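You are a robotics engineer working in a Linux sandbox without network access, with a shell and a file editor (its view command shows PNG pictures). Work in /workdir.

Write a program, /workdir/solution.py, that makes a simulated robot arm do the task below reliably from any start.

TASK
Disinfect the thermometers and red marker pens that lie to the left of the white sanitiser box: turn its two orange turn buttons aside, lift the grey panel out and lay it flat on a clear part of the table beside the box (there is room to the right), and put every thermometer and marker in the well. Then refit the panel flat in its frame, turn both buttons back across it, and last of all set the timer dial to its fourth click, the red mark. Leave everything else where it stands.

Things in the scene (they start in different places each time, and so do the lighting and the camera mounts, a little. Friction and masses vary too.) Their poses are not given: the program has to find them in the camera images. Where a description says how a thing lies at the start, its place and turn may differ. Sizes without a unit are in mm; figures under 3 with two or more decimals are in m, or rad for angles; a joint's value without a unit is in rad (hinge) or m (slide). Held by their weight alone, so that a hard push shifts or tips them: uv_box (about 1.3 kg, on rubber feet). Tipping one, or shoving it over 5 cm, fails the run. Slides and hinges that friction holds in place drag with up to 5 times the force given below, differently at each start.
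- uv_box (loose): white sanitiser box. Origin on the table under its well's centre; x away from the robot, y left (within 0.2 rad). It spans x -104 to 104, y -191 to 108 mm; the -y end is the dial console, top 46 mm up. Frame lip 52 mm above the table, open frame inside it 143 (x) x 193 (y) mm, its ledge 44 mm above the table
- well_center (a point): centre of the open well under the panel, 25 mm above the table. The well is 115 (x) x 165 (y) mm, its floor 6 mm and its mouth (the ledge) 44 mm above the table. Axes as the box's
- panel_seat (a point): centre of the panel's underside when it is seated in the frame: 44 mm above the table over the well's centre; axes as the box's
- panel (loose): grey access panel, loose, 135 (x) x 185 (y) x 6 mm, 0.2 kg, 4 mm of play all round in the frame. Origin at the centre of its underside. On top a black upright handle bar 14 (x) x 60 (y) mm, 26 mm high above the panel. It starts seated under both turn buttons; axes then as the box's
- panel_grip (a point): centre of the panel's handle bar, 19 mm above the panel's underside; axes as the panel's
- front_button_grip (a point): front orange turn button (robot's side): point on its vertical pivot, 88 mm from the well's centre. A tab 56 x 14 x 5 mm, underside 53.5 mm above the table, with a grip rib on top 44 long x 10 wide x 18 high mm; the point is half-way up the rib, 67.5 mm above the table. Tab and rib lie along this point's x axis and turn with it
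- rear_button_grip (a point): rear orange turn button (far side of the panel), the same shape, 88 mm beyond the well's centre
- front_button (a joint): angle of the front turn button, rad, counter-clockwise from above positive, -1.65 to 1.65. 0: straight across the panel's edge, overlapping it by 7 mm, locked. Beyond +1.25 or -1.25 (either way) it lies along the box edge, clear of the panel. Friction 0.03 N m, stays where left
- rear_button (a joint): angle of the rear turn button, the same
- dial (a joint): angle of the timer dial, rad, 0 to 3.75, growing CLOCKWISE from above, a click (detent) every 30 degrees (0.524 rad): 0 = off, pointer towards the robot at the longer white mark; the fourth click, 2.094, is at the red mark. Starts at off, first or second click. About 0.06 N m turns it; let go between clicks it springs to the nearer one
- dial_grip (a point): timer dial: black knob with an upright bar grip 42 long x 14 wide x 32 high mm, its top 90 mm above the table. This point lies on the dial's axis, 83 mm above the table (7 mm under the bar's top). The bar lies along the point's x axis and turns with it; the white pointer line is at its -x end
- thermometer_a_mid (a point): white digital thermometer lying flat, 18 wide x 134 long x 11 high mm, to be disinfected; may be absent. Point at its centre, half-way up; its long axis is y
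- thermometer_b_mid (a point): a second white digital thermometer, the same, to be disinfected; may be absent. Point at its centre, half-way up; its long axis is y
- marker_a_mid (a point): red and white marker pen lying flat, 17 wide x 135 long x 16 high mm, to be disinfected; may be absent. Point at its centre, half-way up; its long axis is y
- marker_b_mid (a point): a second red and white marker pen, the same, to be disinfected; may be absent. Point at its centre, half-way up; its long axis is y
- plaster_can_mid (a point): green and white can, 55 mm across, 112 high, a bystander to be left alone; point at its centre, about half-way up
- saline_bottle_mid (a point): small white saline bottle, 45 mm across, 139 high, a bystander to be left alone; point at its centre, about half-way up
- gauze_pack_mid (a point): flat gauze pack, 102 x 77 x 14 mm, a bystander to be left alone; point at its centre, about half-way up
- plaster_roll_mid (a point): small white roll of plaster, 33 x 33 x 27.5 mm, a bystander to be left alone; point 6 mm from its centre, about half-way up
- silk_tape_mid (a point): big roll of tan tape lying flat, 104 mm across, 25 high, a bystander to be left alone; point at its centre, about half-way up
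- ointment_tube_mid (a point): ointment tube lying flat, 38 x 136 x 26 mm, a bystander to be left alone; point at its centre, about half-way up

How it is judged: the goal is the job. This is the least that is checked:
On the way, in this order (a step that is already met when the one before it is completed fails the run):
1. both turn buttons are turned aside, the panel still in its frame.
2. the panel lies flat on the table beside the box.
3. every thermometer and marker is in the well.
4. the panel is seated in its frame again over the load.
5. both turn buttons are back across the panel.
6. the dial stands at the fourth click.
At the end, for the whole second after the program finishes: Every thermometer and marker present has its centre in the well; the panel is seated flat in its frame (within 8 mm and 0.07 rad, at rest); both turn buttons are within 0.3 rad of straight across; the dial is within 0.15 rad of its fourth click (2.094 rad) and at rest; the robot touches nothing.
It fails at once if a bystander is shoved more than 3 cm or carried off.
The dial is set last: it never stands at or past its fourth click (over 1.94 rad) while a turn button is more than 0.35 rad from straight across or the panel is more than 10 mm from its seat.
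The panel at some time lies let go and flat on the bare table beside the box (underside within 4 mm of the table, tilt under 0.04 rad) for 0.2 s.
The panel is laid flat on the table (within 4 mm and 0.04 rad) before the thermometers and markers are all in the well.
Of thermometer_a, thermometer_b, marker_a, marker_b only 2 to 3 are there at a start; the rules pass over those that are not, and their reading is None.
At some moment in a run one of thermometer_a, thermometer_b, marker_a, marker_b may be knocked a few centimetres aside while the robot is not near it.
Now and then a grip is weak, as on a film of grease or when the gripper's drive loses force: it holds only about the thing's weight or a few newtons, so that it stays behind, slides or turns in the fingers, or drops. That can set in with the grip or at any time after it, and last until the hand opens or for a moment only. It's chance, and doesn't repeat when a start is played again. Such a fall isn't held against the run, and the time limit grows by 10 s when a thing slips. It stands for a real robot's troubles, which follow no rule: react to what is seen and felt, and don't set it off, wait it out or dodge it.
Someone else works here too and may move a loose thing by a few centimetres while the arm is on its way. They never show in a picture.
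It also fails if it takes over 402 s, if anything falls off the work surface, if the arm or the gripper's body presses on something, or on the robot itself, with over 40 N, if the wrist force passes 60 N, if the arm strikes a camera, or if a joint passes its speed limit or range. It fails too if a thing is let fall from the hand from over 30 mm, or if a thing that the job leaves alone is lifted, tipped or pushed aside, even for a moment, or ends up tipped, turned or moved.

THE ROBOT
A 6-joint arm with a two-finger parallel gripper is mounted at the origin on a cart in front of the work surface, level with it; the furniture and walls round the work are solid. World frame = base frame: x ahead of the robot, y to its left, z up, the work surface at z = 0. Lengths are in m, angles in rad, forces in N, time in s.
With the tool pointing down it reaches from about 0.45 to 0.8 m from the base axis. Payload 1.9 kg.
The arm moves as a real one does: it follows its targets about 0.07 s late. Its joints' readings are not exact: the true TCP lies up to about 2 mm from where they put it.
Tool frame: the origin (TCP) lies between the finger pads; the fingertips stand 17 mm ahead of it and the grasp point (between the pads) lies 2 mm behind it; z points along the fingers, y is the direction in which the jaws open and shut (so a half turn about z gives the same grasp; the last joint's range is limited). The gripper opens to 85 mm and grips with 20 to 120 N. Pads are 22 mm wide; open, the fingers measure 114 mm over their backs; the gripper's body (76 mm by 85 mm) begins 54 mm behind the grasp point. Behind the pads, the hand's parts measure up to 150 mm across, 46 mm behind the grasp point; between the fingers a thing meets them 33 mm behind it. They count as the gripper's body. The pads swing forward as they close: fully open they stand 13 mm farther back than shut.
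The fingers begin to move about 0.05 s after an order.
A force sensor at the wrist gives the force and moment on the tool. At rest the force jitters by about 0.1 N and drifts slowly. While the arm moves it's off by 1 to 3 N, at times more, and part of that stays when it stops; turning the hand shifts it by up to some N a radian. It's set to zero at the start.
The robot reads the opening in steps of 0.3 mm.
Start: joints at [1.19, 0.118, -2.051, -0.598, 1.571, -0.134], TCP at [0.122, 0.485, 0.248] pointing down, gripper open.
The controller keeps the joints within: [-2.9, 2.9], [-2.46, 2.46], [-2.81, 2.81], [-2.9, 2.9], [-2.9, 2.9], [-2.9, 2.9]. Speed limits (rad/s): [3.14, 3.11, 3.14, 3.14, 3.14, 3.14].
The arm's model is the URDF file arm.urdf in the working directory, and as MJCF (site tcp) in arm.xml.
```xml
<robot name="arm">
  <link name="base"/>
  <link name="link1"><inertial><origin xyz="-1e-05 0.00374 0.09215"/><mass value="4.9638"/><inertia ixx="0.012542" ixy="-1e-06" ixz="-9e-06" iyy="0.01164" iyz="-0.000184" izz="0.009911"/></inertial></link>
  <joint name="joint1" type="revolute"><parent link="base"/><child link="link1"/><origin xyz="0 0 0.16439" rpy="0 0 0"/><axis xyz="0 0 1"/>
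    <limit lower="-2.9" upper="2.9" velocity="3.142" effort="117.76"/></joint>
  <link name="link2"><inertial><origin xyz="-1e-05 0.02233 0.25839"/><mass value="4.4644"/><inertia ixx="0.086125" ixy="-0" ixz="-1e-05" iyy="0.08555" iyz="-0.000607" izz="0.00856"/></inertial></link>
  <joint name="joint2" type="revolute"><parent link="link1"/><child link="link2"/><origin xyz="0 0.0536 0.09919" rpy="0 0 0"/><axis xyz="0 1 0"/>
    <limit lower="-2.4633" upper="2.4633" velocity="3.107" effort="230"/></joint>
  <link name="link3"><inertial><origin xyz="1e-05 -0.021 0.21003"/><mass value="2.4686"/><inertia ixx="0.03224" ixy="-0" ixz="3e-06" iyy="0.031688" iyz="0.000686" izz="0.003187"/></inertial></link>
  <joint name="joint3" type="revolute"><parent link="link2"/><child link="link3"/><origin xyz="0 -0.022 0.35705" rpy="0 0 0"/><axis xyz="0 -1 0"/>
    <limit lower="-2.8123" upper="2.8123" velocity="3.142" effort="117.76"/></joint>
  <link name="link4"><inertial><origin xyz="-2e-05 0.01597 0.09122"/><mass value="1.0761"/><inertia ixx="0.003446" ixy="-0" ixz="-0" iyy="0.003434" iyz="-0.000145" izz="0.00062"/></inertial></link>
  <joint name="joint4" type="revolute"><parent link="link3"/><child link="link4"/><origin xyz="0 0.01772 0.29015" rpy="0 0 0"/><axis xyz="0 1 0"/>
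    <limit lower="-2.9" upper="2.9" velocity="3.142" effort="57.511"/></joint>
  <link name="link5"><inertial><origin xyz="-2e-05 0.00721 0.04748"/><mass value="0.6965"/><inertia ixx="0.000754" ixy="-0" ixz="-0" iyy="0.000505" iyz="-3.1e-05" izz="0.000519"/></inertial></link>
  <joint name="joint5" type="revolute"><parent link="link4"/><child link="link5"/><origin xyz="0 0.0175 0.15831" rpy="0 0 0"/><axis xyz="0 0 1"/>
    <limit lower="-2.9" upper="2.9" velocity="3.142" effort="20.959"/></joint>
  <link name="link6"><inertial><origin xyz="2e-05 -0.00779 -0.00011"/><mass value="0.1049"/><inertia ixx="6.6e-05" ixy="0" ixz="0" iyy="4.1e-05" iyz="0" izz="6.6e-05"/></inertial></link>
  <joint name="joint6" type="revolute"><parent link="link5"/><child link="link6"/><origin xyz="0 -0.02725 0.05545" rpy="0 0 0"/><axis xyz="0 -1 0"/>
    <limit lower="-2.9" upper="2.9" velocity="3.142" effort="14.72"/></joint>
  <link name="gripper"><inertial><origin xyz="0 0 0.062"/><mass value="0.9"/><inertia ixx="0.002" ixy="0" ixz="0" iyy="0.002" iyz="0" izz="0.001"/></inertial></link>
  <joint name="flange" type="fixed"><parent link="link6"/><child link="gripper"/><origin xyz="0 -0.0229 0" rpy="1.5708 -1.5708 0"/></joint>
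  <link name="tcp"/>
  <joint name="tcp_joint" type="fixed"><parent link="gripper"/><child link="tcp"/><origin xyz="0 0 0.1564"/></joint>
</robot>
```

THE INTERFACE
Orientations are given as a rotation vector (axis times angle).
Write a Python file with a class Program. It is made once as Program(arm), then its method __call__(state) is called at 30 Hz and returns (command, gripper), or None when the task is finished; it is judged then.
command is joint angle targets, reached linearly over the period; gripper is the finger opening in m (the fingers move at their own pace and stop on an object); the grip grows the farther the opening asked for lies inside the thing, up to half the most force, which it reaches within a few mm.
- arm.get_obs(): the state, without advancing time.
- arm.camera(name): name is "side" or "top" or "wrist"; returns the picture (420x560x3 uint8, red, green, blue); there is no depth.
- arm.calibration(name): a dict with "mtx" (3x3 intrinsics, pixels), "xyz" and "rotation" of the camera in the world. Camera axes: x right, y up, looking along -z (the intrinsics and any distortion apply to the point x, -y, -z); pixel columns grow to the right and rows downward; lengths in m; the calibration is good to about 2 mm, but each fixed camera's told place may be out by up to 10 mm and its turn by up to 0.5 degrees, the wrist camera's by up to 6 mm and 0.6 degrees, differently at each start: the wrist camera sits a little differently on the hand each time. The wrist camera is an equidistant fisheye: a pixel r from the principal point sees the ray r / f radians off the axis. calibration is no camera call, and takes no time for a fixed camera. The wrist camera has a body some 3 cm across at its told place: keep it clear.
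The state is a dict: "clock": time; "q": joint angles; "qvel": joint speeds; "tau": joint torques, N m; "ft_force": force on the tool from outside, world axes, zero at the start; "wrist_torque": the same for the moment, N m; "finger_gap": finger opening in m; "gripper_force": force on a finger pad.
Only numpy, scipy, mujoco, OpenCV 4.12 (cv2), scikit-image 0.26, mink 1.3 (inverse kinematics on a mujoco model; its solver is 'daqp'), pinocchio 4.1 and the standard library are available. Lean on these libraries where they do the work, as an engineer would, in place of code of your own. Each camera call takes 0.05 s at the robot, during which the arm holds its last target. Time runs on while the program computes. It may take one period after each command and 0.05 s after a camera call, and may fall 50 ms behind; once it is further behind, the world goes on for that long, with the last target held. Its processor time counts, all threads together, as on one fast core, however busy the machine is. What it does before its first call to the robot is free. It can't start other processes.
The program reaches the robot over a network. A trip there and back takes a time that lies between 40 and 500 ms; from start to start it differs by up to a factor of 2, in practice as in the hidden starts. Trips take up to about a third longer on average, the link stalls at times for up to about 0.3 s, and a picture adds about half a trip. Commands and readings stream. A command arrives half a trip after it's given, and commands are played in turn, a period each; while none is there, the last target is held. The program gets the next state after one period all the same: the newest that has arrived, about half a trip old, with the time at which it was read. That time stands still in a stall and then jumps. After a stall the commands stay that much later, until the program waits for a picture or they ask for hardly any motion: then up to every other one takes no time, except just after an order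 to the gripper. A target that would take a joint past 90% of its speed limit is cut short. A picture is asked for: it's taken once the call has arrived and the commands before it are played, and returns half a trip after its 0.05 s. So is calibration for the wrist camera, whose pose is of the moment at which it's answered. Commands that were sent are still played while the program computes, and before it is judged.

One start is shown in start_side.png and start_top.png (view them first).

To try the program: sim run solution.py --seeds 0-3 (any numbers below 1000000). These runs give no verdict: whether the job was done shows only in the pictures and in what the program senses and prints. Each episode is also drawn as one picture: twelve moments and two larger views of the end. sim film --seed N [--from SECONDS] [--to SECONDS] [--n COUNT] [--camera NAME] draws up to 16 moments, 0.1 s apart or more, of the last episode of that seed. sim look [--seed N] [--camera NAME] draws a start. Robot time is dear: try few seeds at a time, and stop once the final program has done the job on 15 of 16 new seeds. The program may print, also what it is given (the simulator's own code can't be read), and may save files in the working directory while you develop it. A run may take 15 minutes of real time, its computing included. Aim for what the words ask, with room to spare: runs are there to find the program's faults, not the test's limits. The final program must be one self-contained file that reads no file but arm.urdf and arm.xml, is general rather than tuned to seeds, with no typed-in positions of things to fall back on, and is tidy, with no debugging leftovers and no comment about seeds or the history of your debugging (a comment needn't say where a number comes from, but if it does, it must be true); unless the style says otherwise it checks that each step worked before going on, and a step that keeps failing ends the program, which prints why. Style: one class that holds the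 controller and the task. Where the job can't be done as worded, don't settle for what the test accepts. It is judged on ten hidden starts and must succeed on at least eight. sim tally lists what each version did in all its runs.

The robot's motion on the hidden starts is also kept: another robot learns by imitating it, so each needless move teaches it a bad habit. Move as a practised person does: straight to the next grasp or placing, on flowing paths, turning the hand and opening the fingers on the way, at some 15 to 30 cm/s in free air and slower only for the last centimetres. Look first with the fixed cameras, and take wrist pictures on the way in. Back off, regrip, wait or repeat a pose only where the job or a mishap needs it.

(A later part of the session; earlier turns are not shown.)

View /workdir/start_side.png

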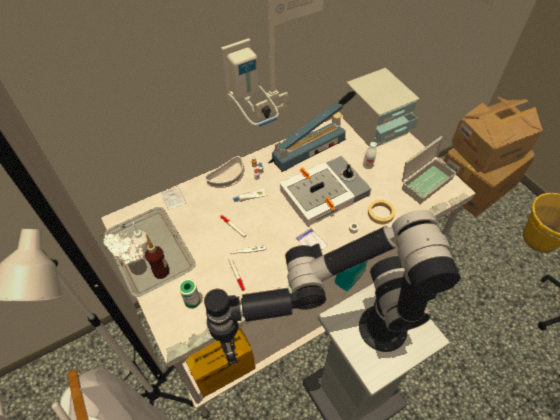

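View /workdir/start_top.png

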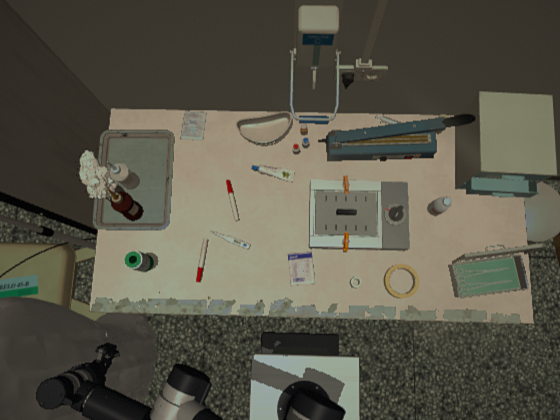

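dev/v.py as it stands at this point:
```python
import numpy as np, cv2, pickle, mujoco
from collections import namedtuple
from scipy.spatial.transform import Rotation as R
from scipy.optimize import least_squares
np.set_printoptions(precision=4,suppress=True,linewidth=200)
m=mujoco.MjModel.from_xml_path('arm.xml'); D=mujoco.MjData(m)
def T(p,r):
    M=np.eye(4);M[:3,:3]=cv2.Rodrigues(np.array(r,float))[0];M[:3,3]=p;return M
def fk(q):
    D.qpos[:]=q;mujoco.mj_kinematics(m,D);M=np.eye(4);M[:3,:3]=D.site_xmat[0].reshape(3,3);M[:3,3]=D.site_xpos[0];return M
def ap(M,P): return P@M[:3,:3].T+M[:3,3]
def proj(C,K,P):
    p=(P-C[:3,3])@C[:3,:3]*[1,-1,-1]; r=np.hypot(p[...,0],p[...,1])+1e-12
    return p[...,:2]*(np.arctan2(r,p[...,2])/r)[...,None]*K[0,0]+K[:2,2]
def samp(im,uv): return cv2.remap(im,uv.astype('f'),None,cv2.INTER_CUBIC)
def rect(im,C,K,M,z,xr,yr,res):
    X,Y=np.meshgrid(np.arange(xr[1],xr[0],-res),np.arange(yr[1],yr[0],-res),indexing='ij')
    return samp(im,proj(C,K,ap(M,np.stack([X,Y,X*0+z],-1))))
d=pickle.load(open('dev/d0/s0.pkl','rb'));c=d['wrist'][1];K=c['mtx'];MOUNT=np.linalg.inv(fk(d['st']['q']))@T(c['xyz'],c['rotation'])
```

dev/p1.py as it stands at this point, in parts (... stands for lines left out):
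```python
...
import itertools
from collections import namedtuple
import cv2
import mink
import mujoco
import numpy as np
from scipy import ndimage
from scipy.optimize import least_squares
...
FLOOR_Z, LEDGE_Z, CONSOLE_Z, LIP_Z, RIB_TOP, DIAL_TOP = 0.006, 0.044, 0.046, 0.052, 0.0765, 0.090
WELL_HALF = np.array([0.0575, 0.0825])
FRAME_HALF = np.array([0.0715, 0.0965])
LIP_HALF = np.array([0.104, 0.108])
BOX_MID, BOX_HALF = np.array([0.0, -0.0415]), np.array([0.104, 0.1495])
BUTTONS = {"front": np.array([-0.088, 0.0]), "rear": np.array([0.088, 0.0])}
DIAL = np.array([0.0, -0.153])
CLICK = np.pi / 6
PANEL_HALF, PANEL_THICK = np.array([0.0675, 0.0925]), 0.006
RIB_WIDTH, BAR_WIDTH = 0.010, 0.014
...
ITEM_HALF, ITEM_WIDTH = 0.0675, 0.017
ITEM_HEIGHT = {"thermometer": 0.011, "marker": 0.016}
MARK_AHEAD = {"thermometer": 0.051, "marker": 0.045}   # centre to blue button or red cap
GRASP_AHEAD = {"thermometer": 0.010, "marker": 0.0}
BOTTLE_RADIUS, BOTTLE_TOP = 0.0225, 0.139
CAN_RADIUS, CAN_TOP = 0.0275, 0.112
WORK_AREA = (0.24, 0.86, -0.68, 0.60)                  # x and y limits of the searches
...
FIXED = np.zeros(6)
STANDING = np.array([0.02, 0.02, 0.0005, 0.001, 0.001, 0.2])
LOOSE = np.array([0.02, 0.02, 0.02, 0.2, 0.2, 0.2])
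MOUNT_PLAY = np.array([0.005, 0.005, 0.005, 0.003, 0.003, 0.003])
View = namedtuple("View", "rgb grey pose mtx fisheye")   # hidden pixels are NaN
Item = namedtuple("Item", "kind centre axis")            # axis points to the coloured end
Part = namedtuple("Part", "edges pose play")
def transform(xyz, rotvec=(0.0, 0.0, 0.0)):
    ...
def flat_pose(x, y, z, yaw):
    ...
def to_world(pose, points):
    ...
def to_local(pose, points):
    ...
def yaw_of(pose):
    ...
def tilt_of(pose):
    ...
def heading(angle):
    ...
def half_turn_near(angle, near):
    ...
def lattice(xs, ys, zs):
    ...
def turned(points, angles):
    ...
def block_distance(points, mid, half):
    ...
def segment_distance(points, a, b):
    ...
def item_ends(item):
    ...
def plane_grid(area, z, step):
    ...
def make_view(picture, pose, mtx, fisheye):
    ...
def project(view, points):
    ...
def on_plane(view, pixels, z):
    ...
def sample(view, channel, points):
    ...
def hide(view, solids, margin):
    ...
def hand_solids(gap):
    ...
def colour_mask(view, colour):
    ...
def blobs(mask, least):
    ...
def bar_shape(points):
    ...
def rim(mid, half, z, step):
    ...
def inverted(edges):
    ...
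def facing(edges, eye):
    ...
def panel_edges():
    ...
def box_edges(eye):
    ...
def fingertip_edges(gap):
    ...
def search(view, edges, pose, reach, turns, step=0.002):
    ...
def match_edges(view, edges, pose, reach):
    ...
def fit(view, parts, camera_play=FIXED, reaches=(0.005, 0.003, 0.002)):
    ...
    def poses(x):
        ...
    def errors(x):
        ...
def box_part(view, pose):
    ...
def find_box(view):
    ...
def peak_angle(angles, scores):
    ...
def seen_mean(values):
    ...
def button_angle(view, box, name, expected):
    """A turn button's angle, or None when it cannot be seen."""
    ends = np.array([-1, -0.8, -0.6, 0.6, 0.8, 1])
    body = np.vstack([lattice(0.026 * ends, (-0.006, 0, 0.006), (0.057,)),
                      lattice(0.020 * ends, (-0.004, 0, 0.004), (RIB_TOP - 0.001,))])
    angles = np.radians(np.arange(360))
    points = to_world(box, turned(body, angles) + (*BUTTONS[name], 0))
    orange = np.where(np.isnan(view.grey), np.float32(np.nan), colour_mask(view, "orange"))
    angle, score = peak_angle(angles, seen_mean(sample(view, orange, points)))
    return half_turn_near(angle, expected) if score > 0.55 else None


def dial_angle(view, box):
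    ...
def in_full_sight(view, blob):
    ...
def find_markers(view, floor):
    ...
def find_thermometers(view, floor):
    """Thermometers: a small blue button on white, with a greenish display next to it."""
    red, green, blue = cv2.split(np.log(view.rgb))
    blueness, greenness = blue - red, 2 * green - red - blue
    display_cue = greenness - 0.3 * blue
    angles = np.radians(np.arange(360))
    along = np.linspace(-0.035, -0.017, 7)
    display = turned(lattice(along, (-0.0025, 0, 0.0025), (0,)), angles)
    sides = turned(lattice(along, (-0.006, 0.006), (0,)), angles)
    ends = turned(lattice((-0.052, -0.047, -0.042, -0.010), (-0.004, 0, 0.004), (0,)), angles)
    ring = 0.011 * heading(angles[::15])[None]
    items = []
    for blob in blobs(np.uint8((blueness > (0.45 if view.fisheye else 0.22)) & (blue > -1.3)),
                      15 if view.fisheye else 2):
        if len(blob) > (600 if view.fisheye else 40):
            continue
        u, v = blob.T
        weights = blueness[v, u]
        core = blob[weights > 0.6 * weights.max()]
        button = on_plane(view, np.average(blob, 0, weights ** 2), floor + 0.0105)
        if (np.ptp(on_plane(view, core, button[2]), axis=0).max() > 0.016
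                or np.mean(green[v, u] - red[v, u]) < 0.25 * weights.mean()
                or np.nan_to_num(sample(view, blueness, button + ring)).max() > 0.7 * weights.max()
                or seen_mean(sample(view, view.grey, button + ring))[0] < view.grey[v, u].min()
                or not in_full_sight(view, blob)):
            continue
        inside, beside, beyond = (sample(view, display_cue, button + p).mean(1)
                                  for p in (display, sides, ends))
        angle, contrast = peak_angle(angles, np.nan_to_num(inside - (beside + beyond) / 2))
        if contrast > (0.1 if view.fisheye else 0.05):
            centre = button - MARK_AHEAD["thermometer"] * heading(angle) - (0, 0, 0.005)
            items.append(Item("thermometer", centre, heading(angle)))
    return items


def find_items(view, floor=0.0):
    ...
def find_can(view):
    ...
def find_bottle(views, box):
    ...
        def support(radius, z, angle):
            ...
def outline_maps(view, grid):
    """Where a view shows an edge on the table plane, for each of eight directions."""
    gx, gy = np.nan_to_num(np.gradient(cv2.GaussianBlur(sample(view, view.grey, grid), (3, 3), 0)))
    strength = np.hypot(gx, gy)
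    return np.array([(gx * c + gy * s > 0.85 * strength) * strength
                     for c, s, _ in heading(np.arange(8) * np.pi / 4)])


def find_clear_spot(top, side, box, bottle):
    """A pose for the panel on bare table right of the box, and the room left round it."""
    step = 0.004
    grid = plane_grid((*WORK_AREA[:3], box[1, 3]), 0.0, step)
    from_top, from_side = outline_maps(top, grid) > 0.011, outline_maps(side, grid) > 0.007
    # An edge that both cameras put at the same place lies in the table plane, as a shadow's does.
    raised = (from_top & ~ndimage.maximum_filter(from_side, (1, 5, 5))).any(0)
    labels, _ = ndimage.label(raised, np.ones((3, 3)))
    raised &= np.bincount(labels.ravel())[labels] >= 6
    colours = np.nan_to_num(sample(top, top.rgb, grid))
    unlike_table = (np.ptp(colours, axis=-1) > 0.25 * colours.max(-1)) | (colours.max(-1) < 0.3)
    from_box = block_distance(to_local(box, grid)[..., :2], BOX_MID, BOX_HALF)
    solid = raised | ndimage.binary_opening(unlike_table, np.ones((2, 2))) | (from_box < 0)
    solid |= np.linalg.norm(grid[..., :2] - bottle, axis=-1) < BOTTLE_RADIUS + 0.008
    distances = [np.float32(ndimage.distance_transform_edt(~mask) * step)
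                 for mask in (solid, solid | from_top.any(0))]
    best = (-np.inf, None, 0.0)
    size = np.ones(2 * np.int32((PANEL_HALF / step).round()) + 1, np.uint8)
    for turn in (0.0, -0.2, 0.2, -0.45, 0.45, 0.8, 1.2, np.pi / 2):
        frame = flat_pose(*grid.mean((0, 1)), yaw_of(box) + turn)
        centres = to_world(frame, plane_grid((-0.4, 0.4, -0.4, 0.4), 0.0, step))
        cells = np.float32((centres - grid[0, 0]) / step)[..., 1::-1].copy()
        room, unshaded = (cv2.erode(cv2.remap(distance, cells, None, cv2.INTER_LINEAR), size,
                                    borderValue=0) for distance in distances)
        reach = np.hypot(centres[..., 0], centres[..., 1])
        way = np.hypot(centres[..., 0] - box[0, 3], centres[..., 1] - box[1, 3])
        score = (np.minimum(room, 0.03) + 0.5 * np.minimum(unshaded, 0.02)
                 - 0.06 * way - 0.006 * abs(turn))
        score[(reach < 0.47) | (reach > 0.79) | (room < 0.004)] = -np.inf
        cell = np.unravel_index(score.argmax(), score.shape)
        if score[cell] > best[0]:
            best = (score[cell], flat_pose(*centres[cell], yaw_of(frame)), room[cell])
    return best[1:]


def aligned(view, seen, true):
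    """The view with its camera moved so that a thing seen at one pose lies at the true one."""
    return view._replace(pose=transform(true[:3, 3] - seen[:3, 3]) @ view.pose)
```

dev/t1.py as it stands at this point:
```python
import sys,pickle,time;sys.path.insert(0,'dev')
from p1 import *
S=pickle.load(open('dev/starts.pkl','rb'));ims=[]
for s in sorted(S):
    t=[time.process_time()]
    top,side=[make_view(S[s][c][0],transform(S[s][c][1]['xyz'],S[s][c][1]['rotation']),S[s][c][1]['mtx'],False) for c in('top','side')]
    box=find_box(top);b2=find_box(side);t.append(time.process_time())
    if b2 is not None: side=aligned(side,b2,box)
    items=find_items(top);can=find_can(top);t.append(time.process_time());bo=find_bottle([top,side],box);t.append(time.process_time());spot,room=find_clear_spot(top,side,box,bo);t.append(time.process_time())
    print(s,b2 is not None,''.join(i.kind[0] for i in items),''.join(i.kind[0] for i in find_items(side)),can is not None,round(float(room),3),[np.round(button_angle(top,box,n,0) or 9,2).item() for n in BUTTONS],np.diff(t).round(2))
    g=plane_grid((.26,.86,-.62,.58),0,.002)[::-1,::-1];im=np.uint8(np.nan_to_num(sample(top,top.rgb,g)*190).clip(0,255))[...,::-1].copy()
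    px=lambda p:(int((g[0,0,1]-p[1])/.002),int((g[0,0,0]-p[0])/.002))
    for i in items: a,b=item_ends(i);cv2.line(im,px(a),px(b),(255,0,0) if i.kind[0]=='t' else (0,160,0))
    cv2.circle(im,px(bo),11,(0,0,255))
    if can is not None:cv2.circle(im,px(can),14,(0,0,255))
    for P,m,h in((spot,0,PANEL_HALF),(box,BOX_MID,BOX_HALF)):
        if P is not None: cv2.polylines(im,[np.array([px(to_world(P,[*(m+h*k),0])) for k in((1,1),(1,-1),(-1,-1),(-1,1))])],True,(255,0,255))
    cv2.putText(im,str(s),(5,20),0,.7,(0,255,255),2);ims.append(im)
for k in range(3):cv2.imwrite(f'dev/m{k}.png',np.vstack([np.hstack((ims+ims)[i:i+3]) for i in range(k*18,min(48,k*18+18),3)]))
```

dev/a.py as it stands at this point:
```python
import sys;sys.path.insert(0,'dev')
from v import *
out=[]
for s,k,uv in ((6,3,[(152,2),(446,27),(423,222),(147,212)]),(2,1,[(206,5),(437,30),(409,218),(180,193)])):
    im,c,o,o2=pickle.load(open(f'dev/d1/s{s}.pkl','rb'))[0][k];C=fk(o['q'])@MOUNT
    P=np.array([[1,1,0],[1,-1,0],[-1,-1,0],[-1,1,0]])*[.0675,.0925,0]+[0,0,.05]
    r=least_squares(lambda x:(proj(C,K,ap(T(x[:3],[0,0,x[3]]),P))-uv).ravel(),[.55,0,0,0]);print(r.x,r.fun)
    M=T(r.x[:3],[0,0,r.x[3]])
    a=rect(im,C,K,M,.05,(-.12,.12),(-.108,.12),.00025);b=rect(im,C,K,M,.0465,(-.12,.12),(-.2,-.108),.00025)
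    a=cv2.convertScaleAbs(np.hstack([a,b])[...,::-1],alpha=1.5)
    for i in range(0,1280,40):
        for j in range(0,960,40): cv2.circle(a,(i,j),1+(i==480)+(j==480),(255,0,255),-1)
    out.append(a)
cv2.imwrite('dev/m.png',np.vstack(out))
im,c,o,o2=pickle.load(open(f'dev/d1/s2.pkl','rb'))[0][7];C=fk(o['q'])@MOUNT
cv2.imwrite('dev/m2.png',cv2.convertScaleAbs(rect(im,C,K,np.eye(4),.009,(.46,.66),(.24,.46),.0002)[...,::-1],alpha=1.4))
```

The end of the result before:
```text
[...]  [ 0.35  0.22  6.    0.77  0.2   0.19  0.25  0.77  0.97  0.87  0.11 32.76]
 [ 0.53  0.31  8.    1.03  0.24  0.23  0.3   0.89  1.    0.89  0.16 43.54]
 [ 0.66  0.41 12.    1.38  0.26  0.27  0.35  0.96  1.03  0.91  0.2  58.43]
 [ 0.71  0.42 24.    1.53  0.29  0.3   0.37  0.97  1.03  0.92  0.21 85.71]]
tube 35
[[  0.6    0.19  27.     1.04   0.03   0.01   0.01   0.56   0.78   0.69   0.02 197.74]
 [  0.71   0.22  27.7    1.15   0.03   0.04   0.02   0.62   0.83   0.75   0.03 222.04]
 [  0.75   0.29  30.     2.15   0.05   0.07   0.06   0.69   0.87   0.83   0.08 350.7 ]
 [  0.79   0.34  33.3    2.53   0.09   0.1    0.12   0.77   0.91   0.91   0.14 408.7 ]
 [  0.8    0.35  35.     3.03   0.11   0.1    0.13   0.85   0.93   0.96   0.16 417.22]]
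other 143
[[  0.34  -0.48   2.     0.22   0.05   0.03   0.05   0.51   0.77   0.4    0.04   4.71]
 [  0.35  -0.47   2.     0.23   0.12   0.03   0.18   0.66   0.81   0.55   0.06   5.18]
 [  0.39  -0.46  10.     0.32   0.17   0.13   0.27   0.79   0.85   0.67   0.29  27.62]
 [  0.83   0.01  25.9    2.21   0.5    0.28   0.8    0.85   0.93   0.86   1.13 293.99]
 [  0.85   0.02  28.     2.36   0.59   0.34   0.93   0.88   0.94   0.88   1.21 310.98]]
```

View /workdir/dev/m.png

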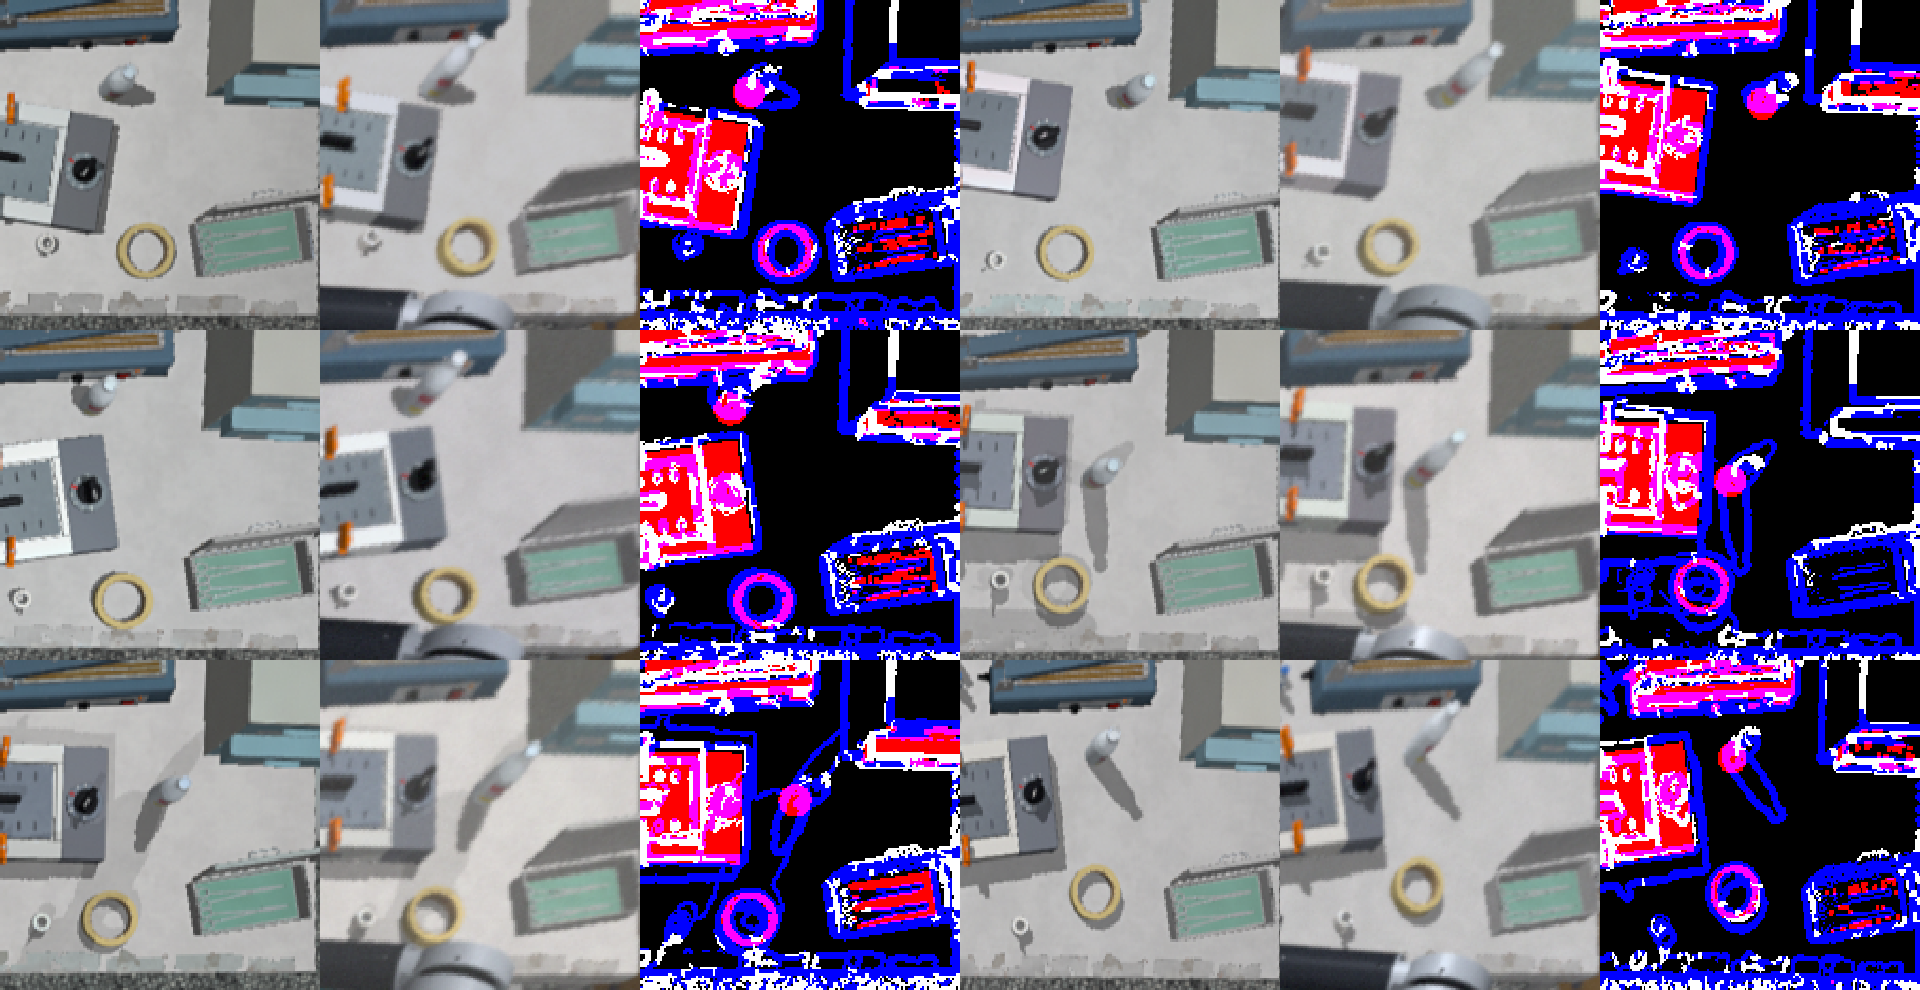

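```bash
cd /workdir; cat > dev/ed.py <<'E'
def sub(f,*pairs):
    s=open(f).read()
    for a,b in zip(pairs[::2],pairs[1::2]):
        if isinstance(a,tuple):
            i=s.index(a[0]);j=s.index(a[1],i);s=s[:i]+b+s[j:]
        else:
            assert s.count(a)==1,(s.count(a),a);s=s.replace(a,b)
    open(f,'w').write(s)
E
cat > dev/e.py <<'E'
from ed import sub
sub('dev/p1.py',("def find_clear_spot","def aligned"),'''def find_clear_spot(top, side, box, bottle, items):
    """A pose for the panel on bare table beside the box, by preference on its right; or None."""
    step = 0.004
    grid = plane_grid(WORK_AREA, 0.0, step)
    from_top, from_side = outline_maps(top, grid) > 0.011, outline_maps(side, grid) > 0.007
    outlines = from_top.any(0)
    # A plain edge that both cameras put at the same place is a shadow's, unless a thing is near.
    raised = (from_top & ~ndimage.maximum_filter(from_side, (1, 5, 5))).any(0)
    labels, _ = ndimage.label(raised, np.ones((3, 3)))
    raised &= np.bincount(labels.ravel())[labels] >= 6
    intricate = outlines & ndimage.maximum_filter(from_top, (1, 7, 7)).all(0)
    colours = np.nan_to_num(sample(top, top.rgb, grid))
    unlike_table = (np.ptp(colours, axis=-1) > 0.25 * colours.max(-1)) | (colours.max(-1) < 0.3)
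    solid = raised | intricate | ndimage.binary_opening(unlike_table, np.ones((2, 2)))
    solid |= outlines & ndimage.maximum_filter(solid, 9)
    solid |= block_distance(to_local(box, grid)[..., :2], BOX_MID, BOX_HALF) < 0
    solid |= np.linalg.norm(grid[..., :2] - bottle, axis=-1) < BOTTLE_RADIUS + 0.008
    for item in items:
        solid |= segment_distance(grid, *item_ends(item)) < 0.045
    distances = [np.float32(ndimage.distance_transform_edt(~mask) * step)
                 for mask in (solid, solid | outlines)]
    size = np.ones(2 * np.int32((PANEL_HALF / step).round()) + 1, np.uint8)
    square = plane_grid((-0.6, 0.6, -0.6, 0.6), 0.0, step)
    best, best_score = None, -np.inf
    for turn in (0.0, -0.2, 0.2, -0.45, 0.45, 0.8, 1.2, np.pi / 2):
        frame = box @ flat_pose(0, 0, 0, turn)
        centres = to_world(frame, square)
        cells = np.float32((centres - grid[0, 0]) / step)[..., 1::-1].copy()
        room, unshaded = (cv2.erode(cv2.remap(distance, cells, None, cv2.INTER_LINEAR), size,
                                    borderValue=0) for distance in distances)
        reach = np.hypot(centres[..., 0], centres[..., 1])
        fits = (reach > 0.47) & (reach < 0.79) & (room > 0.005)
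        if fits.any():
            way = to_local(box, centres[fits])
            score = (np.minimum(room[fits], 0.024) + 0.3 * np.minimum(unshaded[fits], 0.015)
                     - 0.05 * np.linalg.norm(way, axis=1) - 0.008 * abs(turn)
                     - 0.028 * (way[:, 1] > -0.2))
            if score.max() > best_score:
                best = flat_pose(*centres[fits][score.argmax(), :2], 0, yaw_of(frame))
                best_score = score.max()
    return best


''',
("    for blob in blobs(np.uint8((blueness","        inside, beside"),'''    for blob in blobs(np.uint8((blueness > 0.35) & (blue > -1.5)), 15 if view.fisheye else 2):
        u, v = blob.T
        weights = blueness[v, u]
        button = on_plane(view, np.average(blob, 0, weights ** 2), floor + 0.0105)
        pixel = np.linalg.norm(button - view.pose[:3, 3]) / view.mtx[0, 0]
        area = weights.sum() / weights.max() * pixel ** 2
        if (weights.max() < 0.5 or not 15e-6 < area < 110e-6
                or np.mean(green[v, u] - red[v, u]) < 0.25 * weights.mean()
                or np.nan_to_num(sample(view, blueness, button + ring)).max() > 0.5 * weights.max()
                or seen_mean(sample(view, view.grey, button + ring))[0] < view.grey[v, u].mean()
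                or not in_full_sight(view, blob)):
            continue
''',"(0.1 if view.fisheye else 0.05)","0.11","score > 0.55","score > 0.4")
sub('dev/t1.py',"spot,room=find_clear_spot(top,side,box,bo)","spot=find_clear_spot(top,side,box,bo,items);room=spot is not None")
E
PYTHONPATH=dev python3 dev/e.py; export OPENBLAS_NUM_THREADS=1; python3 dev/t1.py | cut -c1-70 | paste - - 
cat > dev/t3.py <<'E'
import sys,pickle,time;sys.path.insert(0,'dev')
from v import fk,MOUNT,K
from p1 import *
PE=panel_edges();ims=[];R_=[]
def draw(im,view,edges,pose,col):
    for p in project(view,to_world(pose,edges[:,0])): cv2.circle(im,tuple(np.int32((p*2+.5).round()).tolist()),1,col,-1)
for s,b in {6:[.61,.045,-.056],4:[.52,.146,-.16],2:[.548,-.072,-.15]}.items():
    pics=pickle.load(open(f'dev/d1/s{s}.pkl','rb'))[0];box=flat_pose(*b[:2],0,b[2])
    for k in(3,2) if s!=6 else (2,3):
        im,c,o,_=pics[k];H=fk(o['q']);v=make_view(im,H@MOUNT,K,True);t=time.process_time()
        tips=fingertip_edges(o['finger_gap']);seen,sc=search(v,tips,H,.009,np.zeros(1),.0005);v=aligned(v,seen,H)
        pan,s1=search(v,PE,box@transform((0,0,LEDGE_Z)),.05,np.linspace(-.2,.2,17));bx=pan@transform((0,0,-LEDGE_Z))
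        (_,pan,bx),cam,sh=fit(v,[Part(tips,H,FIXED),Part(PE,pan,STANDING*(1,1,0,0,0,1)),box_part(v,bx)],MOUNT_PLAY,(.003,.003,.002,.0015))
        mount=np.linalg.inv(H)@cam;print(s,k,round(sc,2),round(s1,2),np.round(sh,2),(mount-MOUNT)[:3,3],cv2.Rodrigues(MOUNT[:3,:3].T@mount[:3,:3])[0].ravel(),round(time.process_time()-t,2))
    for k,(im,c,o,_) in enumerate(pics):
        t=time.process_time();H=fk(o['q']-.04*o['qvel']);v=hide(make_view(im,H@mount,K,True),[to_world(H,p) for p in hand_solids(o['finger_gap'])],3)
        bx,s2=search(v,box_part(v,box).edges,box,.05,np.linspace(-.2,.2,21));(bx,),_,sh=fit(v,[box_part(v,bx)]);t1=time.process_time()
        pan,s1=search(v,PE,box@transform((0,0,LEDGE_Z)),.05,np.linspace(-.2,.2,17));(pan,),_,sh2=fit(v,[Part(PE,pan,LOOSE)]);t2=time.process_time()
        its=find_items(v);t3=time.process_time()
        print('  ',k,'box',np.r_[bx[:3,3],yaw_of(bx)],np.round([s2,*sh],2),'pan',np.r_[pan[:3,3],yaw_of(pan),tilt_of(pan)],np.round([s1,*sh2],2),np.round([a or 9 for a in(button_angle(v,bx,'front',0),button_angle(v,bx,'rear',0),dial_angle(v,bx))],2),np.round([t1-t,t2-t1,t3-t2],2))
        for i in its:print('          ',i.kind,i.centre,i.axis)
        a=cv2.resize(np.uint8(np.where(np.isnan(v.rgb),im*2.+[0,0,60],v.rgb*200).clip(0,255))[...,::-1],None,fx=2,fy=2);draw(a,v,box_part(v,bx).edges,bx,(0,0,255));draw(a,v,PE,pan,(0,255,0));draw(a,v,fingertip_edges(o['finger_gap']),H,(0,255,255))
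        if (s,k) in((6,3),(4,5)):ims.append(a)
        if k in(2,5):
            for z in(.048,):
                r=np.uint8(np.nan_to_num(sample(v,v.rgb,to_world(bx,plane_grid((-.04,.04,-.193,-.113),z,.0002)[:400,:400][::-1,::-1]))*220).clip(0,255))[:,13:386,::-1].copy()
                cv2.circle(r,(186,199),155,(0,255,0));R_.append(r)
                for an in np.arange(12)*CLICK:cv2.line(r,(186,199),(int(186+190*np.cos(an)),int(199+190*np.sin(an))),(0,255,0))
cv2.imwrite('dev/m.png',np.vstack([np.hstack(ims)[:,:2238],np.hstack(R_)]))
E
python3 dev/t3.py
```

View /workdir/dev/m.png

```text
0 True ttm  True 1.0 [0.17, -0.17] [0.05 0.02 0.03 0.09]	1 True tmm mm True 1.0 [-0.12, 0.1] [0.03 0.01 0.03 0.09]
2 True tmmm mm True 1.0 [0.19, 0.12] [0.04 0.02 0.02 0.09]	3 True tmm mm True 1.0 [0.03, -0.12] [0.03 0.01 0.03 0.09]
4 True tm m True 1.0 [0.16, 0.02] [0.04 0.01 0.03 0.08]	5 True ttm m True 1.0 [-0.05, 0.17] [0.03 0.01 0.03 0.08]
6 True tm tm True 1.0 [0.09, 0.19] [0.03 0.01 0.03 0.08]	7 True tmm mm True 1.0 [-0.23, -0.05] [0.03 0.02 0.02 0.08]
8 True ttm m True 1.0 [0.05, 0.03] [0.04 0.02 0.02 0.09]	9 True ttm m True 1.0 [0.05, 0.02] [0.03 0.01 0.03 0.08]
10 True ttm m True 1.0 [0.14, 0.14] [0.03 0.01 0.02 0.08]	11 True ttm m True 1.0 [-0.19, -0.17] [0.04 0.02 0.03 0.08]
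12 True tm m True 1.0 [-0.12, 0.14] [0.03 0.01 0.03 0.08]	13 True ttm tm True 1.0 [-0.05, -0.12] [0.03 0.01 0.03 0.08]
14 True tmm mm True 1.0 [-0.14, -0.1] [0.03 0.01 0.02 0.09]	15 True tmm tmm True 1.0 [9, -0.07] [0.04 0.01 0.03 0.08]
16 True ttm m True 1.0 [0.09, 0.14] [0.04 0.01 0.03 0.09]	17 True tmm mm True 1.0 [0.12, -0.05] [0.04 0.01 0.02 0.08]
18 True ttm m True 1.0 [-0.07, -0.05] [0.03 0.01 0.03 0.08]	19 True mm m True 1.0 [-0.07, -0.03] [0.03 0.01 0.02 0.08]
20 True tmm tmm True 1.0 [-0.17, -0.1] [0.03 0.01 0.03 0.07]	21 True ttm m True 1.0 [-0.14, 0.02] [0.03 0.01 0.02 0.07]
22 True ttm m True 1.0 [-0.03, 0.07] [0.03 0.01 0.02 0.08]	23 True ttm tm True 1.0 [0.16, -0.05] [0.05 0.01 0.02 0.08]
24 True mm mm True 1.0 [0.07, 0.09] [0.06 0.01 0.03 0.08]	25 True mm mm True 0.0 [-0.02, -0.07] [0.03 0.01 0.02 0.08]
26 True tm m True 1.0 [0.05, 0.16] [0.03 0.01 0.03 0.08]	27 True ttm ttm True 1.0 [0.09, 0.12] [0.03 0.02 0.02 0.08]
28 True tmm mm True 1.0 [0.02, 0.19] [0.03 0.01 0.02 0.08]	29 True tt  True 1.0 [-0.05, -0.12] [0.03 0.01 0.02 0.08]
30 True ttm m True 1.0 [-0.05, -0.03] [0.03 0.01 0.02 0.08]	31 True tm m True 1.0 [-0.19, -0.05] [0.04 0.01 0.03 0.08]
32 True tt  True 1.0 [-0.05, 0.19] [0.03 0.01 0.02 0.08]	33 True tm m True 1.0 [-0.03, -0.17] [0.03 0.01 0.02 0.08]
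34 True tmm mm True 1.0 [-0.02, -0.03] [0.03 0.01 0.03 0.08]	35 True tmm ttm True 1.0 [0.03, -0.14] [0.03 0.01 0.03 0.09]
36 True tmm mm True 1.0 [9, 0.09] [0.03 0.01 0.03 0.08]	37 True tt m True 1.0 [0.02, -0.23] [0.03 0.01 0.02 0.08]
38 True ttm m True 1.0 [-0.16, -0.14] [0.03 0.02 0.03 0.08]	39 True tm m True 1.0 [-0.14, 0.14] [0.03 0.01 0.02 0.08]
40 True tt t True 1.0 [-0.07, -0.16] [0.03 0.01 0.02 0.08]	41 True tm m True 1.0 [0.07, -0.12] [0.03 0.01 0.03 0.08]
42 True ttm tm True 1.0 [0.12, 9] [0.03 0.01 0.02 0.08]	43 True ttm m True 1.0 [0.09, -0.1] [0.03 0.01 0.02 0.08]
44 True tm m True 1.0 [-0.05, -0.16] [0.03 0.01 0.02 0.08]	45 True tt tt True 1.0 [-0.03, 0.14] [0.04 0.01 0.03 0.08]
46 True tm m True 1.0 [-0.17, -0.07] [0.04 0.01 0.02 0.09]	47 True tmm mm True 1.0 [0.1, 0.02] [0.03 0.01 0.03 0.09]
6 2 0.66 0.54 [1.   0.99 0.78] [ 0.0004 -0.0022  0.0049] [ 0.0004 -0.003  -0.0008] 0.08
6 3 0.7 0.62 [1.   0.97 0.81] [ 0.0002 -0.0024  0.0055] [ 0.     -0.0042 -0.0009] 0.08
   0 box [ 0.6037  0.052   0.0007 -0.0567] [0.25 0.8 ] pan [ 0.6023  0.0596  0.0552 -0.047   0.0183] [0.42 0.9 ] [9 9 9] [0.05 0.02 0.01]
           thermometer [0.5058 0.3448 0.0055] [0.6018 0.7986 0.    ]
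           marker [0.4023 0.309  0.008 ] [-0.0189 -0.9998  0.    ]
   1 box [ 0.6053  0.0502 -0.     -0.0552] [0.46 0.9 ] pan [ 0.6059  0.0506  0.0447 -0.056   0.0038] [0.63 0.98] [0.12 9.   0.14] [0.04 0.02 0.01]
   2 box [ 0.6046  0.0503 -0.0008 -0.0541] [0.45 0.7 ] pan [ 0.6052  0.051   0.0436 -0.0547  0.0044] [0.57 0.99] [0.14 9.   0.14] [0.05 0.02 0.01]
           marker [0.4023 0.3104 0.008 ] [-0.0184 -0.9998  0.    ]
   3 box [ 0.6051  0.0502 -0.0002 -0.0562] [0.5  0.72] pan [ 0.6058  0.0508  0.0442 -0.055   0.0032] [0.66 0.96] [0.12 9.   0.1 ] [0.05 0.02 0.01]
   4 box [ 0.6045  0.0513 -0.0008 -0.0508] [0.21 0.78] pan [ 0.6052  0.0516  0.0458 -0.0477  0.0203] [0.51 0.82] [0.1  0.14 9.  ] [0.04 0.02 0.01]
   5 box [ 0.6068  0.0487 -0.0001 -0.0581] [0.43 0.77] pan [ 0.6076  0.0493  0.0462 -0.0573  0.0168] [0.4  0.94] [0.09 9.   0.14] [0.05 0.03 0.01]
   6 box [ 0.6043  0.0503 -0.0024 -0.0558] [0.36 0.62] pan [ 0.6047  0.0507  0.0447 -0.0577  0.0122] [0.62 0.87] [0.1  0.24 9.  ] [0.05 0.02 0.  ]
   7 box [ 0.6035  0.0517 -0.0018 -0.0517] [0.16 0.9 ] pan [ 0.6077  0.0889  0.0514 -0.0548  0.0271] [0.3  0.47] [0.3 9.  9. ] [0.04 0.02 0.01]
           thermometer [0.5048 0.3443 0.0055] [0.5878 0.809  0.    ]
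4 3 0.48 0.37 [0.97 0.48 0.42] [-0.0005 -0.0001 -0.0037] [-0.0024 -0.0005 -0.0043] 0.07
4 2 0.65 0.45 [0.97 0.98 0.82] [-0.0012 -0.0013 -0.0035] [-0.0015 -0.0065  0.0112] 0.08
   0 box [ 0.5285  0.1448 -0.0005 -0.1574] [0.24 0.81] pan [ 0.5272  0.1452  0.0478 -0.1674  0.03  ] [0.43 0.96] [ 0.12 -0.05  9.  ] [0.04 0.02 0.01]
           thermometer [0.3868 0.3121 0.0055] [-0.8387 -0.5446  0.    ]
           marker [0.6055 0.3101 0.008 ] [0.9293 0.3693 0.    ]
   1 box [ 0.5246  0.143  -0.0009 -0.1616] [0.47 0.84] pan [ 0.5249  0.1429  0.0437 -0.162   0.0127] [0.6  0.99] [0.12 9.   1.01] [0.05 0.02 0.  ]
   2 box [ 0.5267  0.1444 -0.0002 -0.1567] [0.44 0.71] pan [ 0.5268  0.1445  0.0443 -0.1562  0.0091] [0.45 0.96] [0.17 9.   1.01] [0.05 0.02 0.01]
   3 box [ 0.5263  0.1419 -0.0004 -0.154 ] [0.22 0.8 ] pan [ 0.5265  0.1419  0.051  -0.1538  0.1416] [0.25 0.83] [9.   0.02 9.  ] [0.05 0.03 0.01]
           marker [0.6014 0.3077 0.008 ] [0.9229 0.385  0.    ]
   4 box [ 0.5278  0.1444 -0.0017 -0.1555] [0.2  0.87] pan [ 0.5268  0.1441  0.0453 -0.1544  0.0151] [0.46 0.99] [ 0.28 -0.07  9.  ] [0.05 0.02 0.01]
           thermometer [0.3858 0.3111 0.0055] [-0.8387 -0.5446  0.    ]
   5 box [ 0.5252  0.1417 -0.0012 -0.1623] [0.41 0.81] pan [ 0.5253  0.1418  0.0444 -0.1618  0.009 ] [0.57 0.96] [0.14 0.05 1.08] [0.05 0.02 0.01]
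           thermometer [0.3857 0.3092 0.0055] [-0.8572 -0.515   0.    ]
   6 box [ 0.5262  0.145  -0.0015 -0.1561] [0.35 0.79] pan [ 0.5218  0.1154  0.0443 -0.1562  0.0041] [0.48 0.76] [0.05 0.12 1.12] [0.04 0.02 0.01]
   7 box [ 0.5238  0.1452  0.0003 -0.1538] [0.19 0.66] pan [ 0.5288  0.1466  0.0486 -0.1534  0.013 ] [0.42 0.8 ] [9.   0.03 9.  ] [0.04 0.02 0.01]
           marker [0.6031 0.3105 0.008 ] [0.9385 0.3454 0.    ]
2 3 0.74 0.36 [1.   0.37 0.46] [ 0.0047 -0.0013  0.0001] [ 0.0008 -0.0015  0.0067] 0.1
2 2 0.79 0.63 [1.   0.9  0.92] [ 0.0054 -0.0011  0.0008] [-0.0055  0.0008  0.009 ] 0.09
   0 box [ 0.5449 -0.0729 -0.     -0.1686] [0.12 0.9 ] pan [ 0.563  -0.0227  0.0389 -0.1619  0.0546] [0.12 0.46] [ 9.   -0.05  9.  ] [0.04 0.02 0.01]
           thermometer [0.5539 0.3889 0.0055] [ 0.9397 -0.342   0.    ]
           marker [0.5341 0.3172 0.008 ] [ 0.817  -0.5766  0.    ]
           marker [0.4647 0.2516 0.008 ] [-0.9632 -0.2688  0.    ]
   1 box [ 0.546  -0.075   0.0004 -0.1674] [0.61 0.94] pan [ 0.5461 -0.0746  0.0449 -0.1666  0.0017] [0.66 0.9 ] [0.16 0.1  0.59] [0.05 0.02 0.01]
           marker [0.467  0.2505 0.008 ] [-0.9727 -0.2319  0.    ]
   2 box [ 0.5454 -0.0748 -0.0003 -0.1686] [0.55 0.88] pan [ 0.5454 -0.0744  0.0442 -0.167   0.0038] [0.65 0.9 ] [0.16 9.   0.52] [0.05 0.02 0.01]
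   3 box [ 0.5462 -0.0741  0.0001 -0.1621] [0.19 0.94] pan [ 0.5466 -0.0739  0.0542 -0.1583  0.1912] [0.19 0.76] [9.   0.14 9.  ] [0.05 0.03 0.01]
   4 box [ 0.546  -0.075  -0.0004 -0.1644] [0.26 0.9 ] pan [ 0.546  -0.0752  0.045  -0.1654  0.0034] [0.48 0.94] [0.19 0.07 9.  ] [0.04 0.02 0.01]
   5 box [ 0.5462 -0.0749 -0.001  -0.1747] [0.51 0.84] pan [ 0.5466 -0.0748  0.0445 -0.1712  0.0133] [0.63 0.91] [0.07 0.21 0.59] [0.05 0.02 0.01]
   6 box [ 0.545  -0.0746 -0.0004 -0.1679] [0.39 0.81] pan [ 0.5456 -0.0736  0.0458 -0.1685  0.0079] [0.58 0.97] [0.07 0.21 0.63] [0.05 0.02 0.01]
   7 box [ 0.5452 -0.0714 -0.0001 -0.1651] [0.04 0.52] pan [ 0.4984 -0.0054  0.0677 -0.6477  0.4439] [0.05 0.37] [9 9 9] [0.04 0.03 0.01]
           thermometer [0.5697 0.3794 0.0055] [ 0.9455 -0.3256  0.    ]
           marker [0.532  0.3179 0.008 ] [ 0.8238 -0.5669  0.    ]
```

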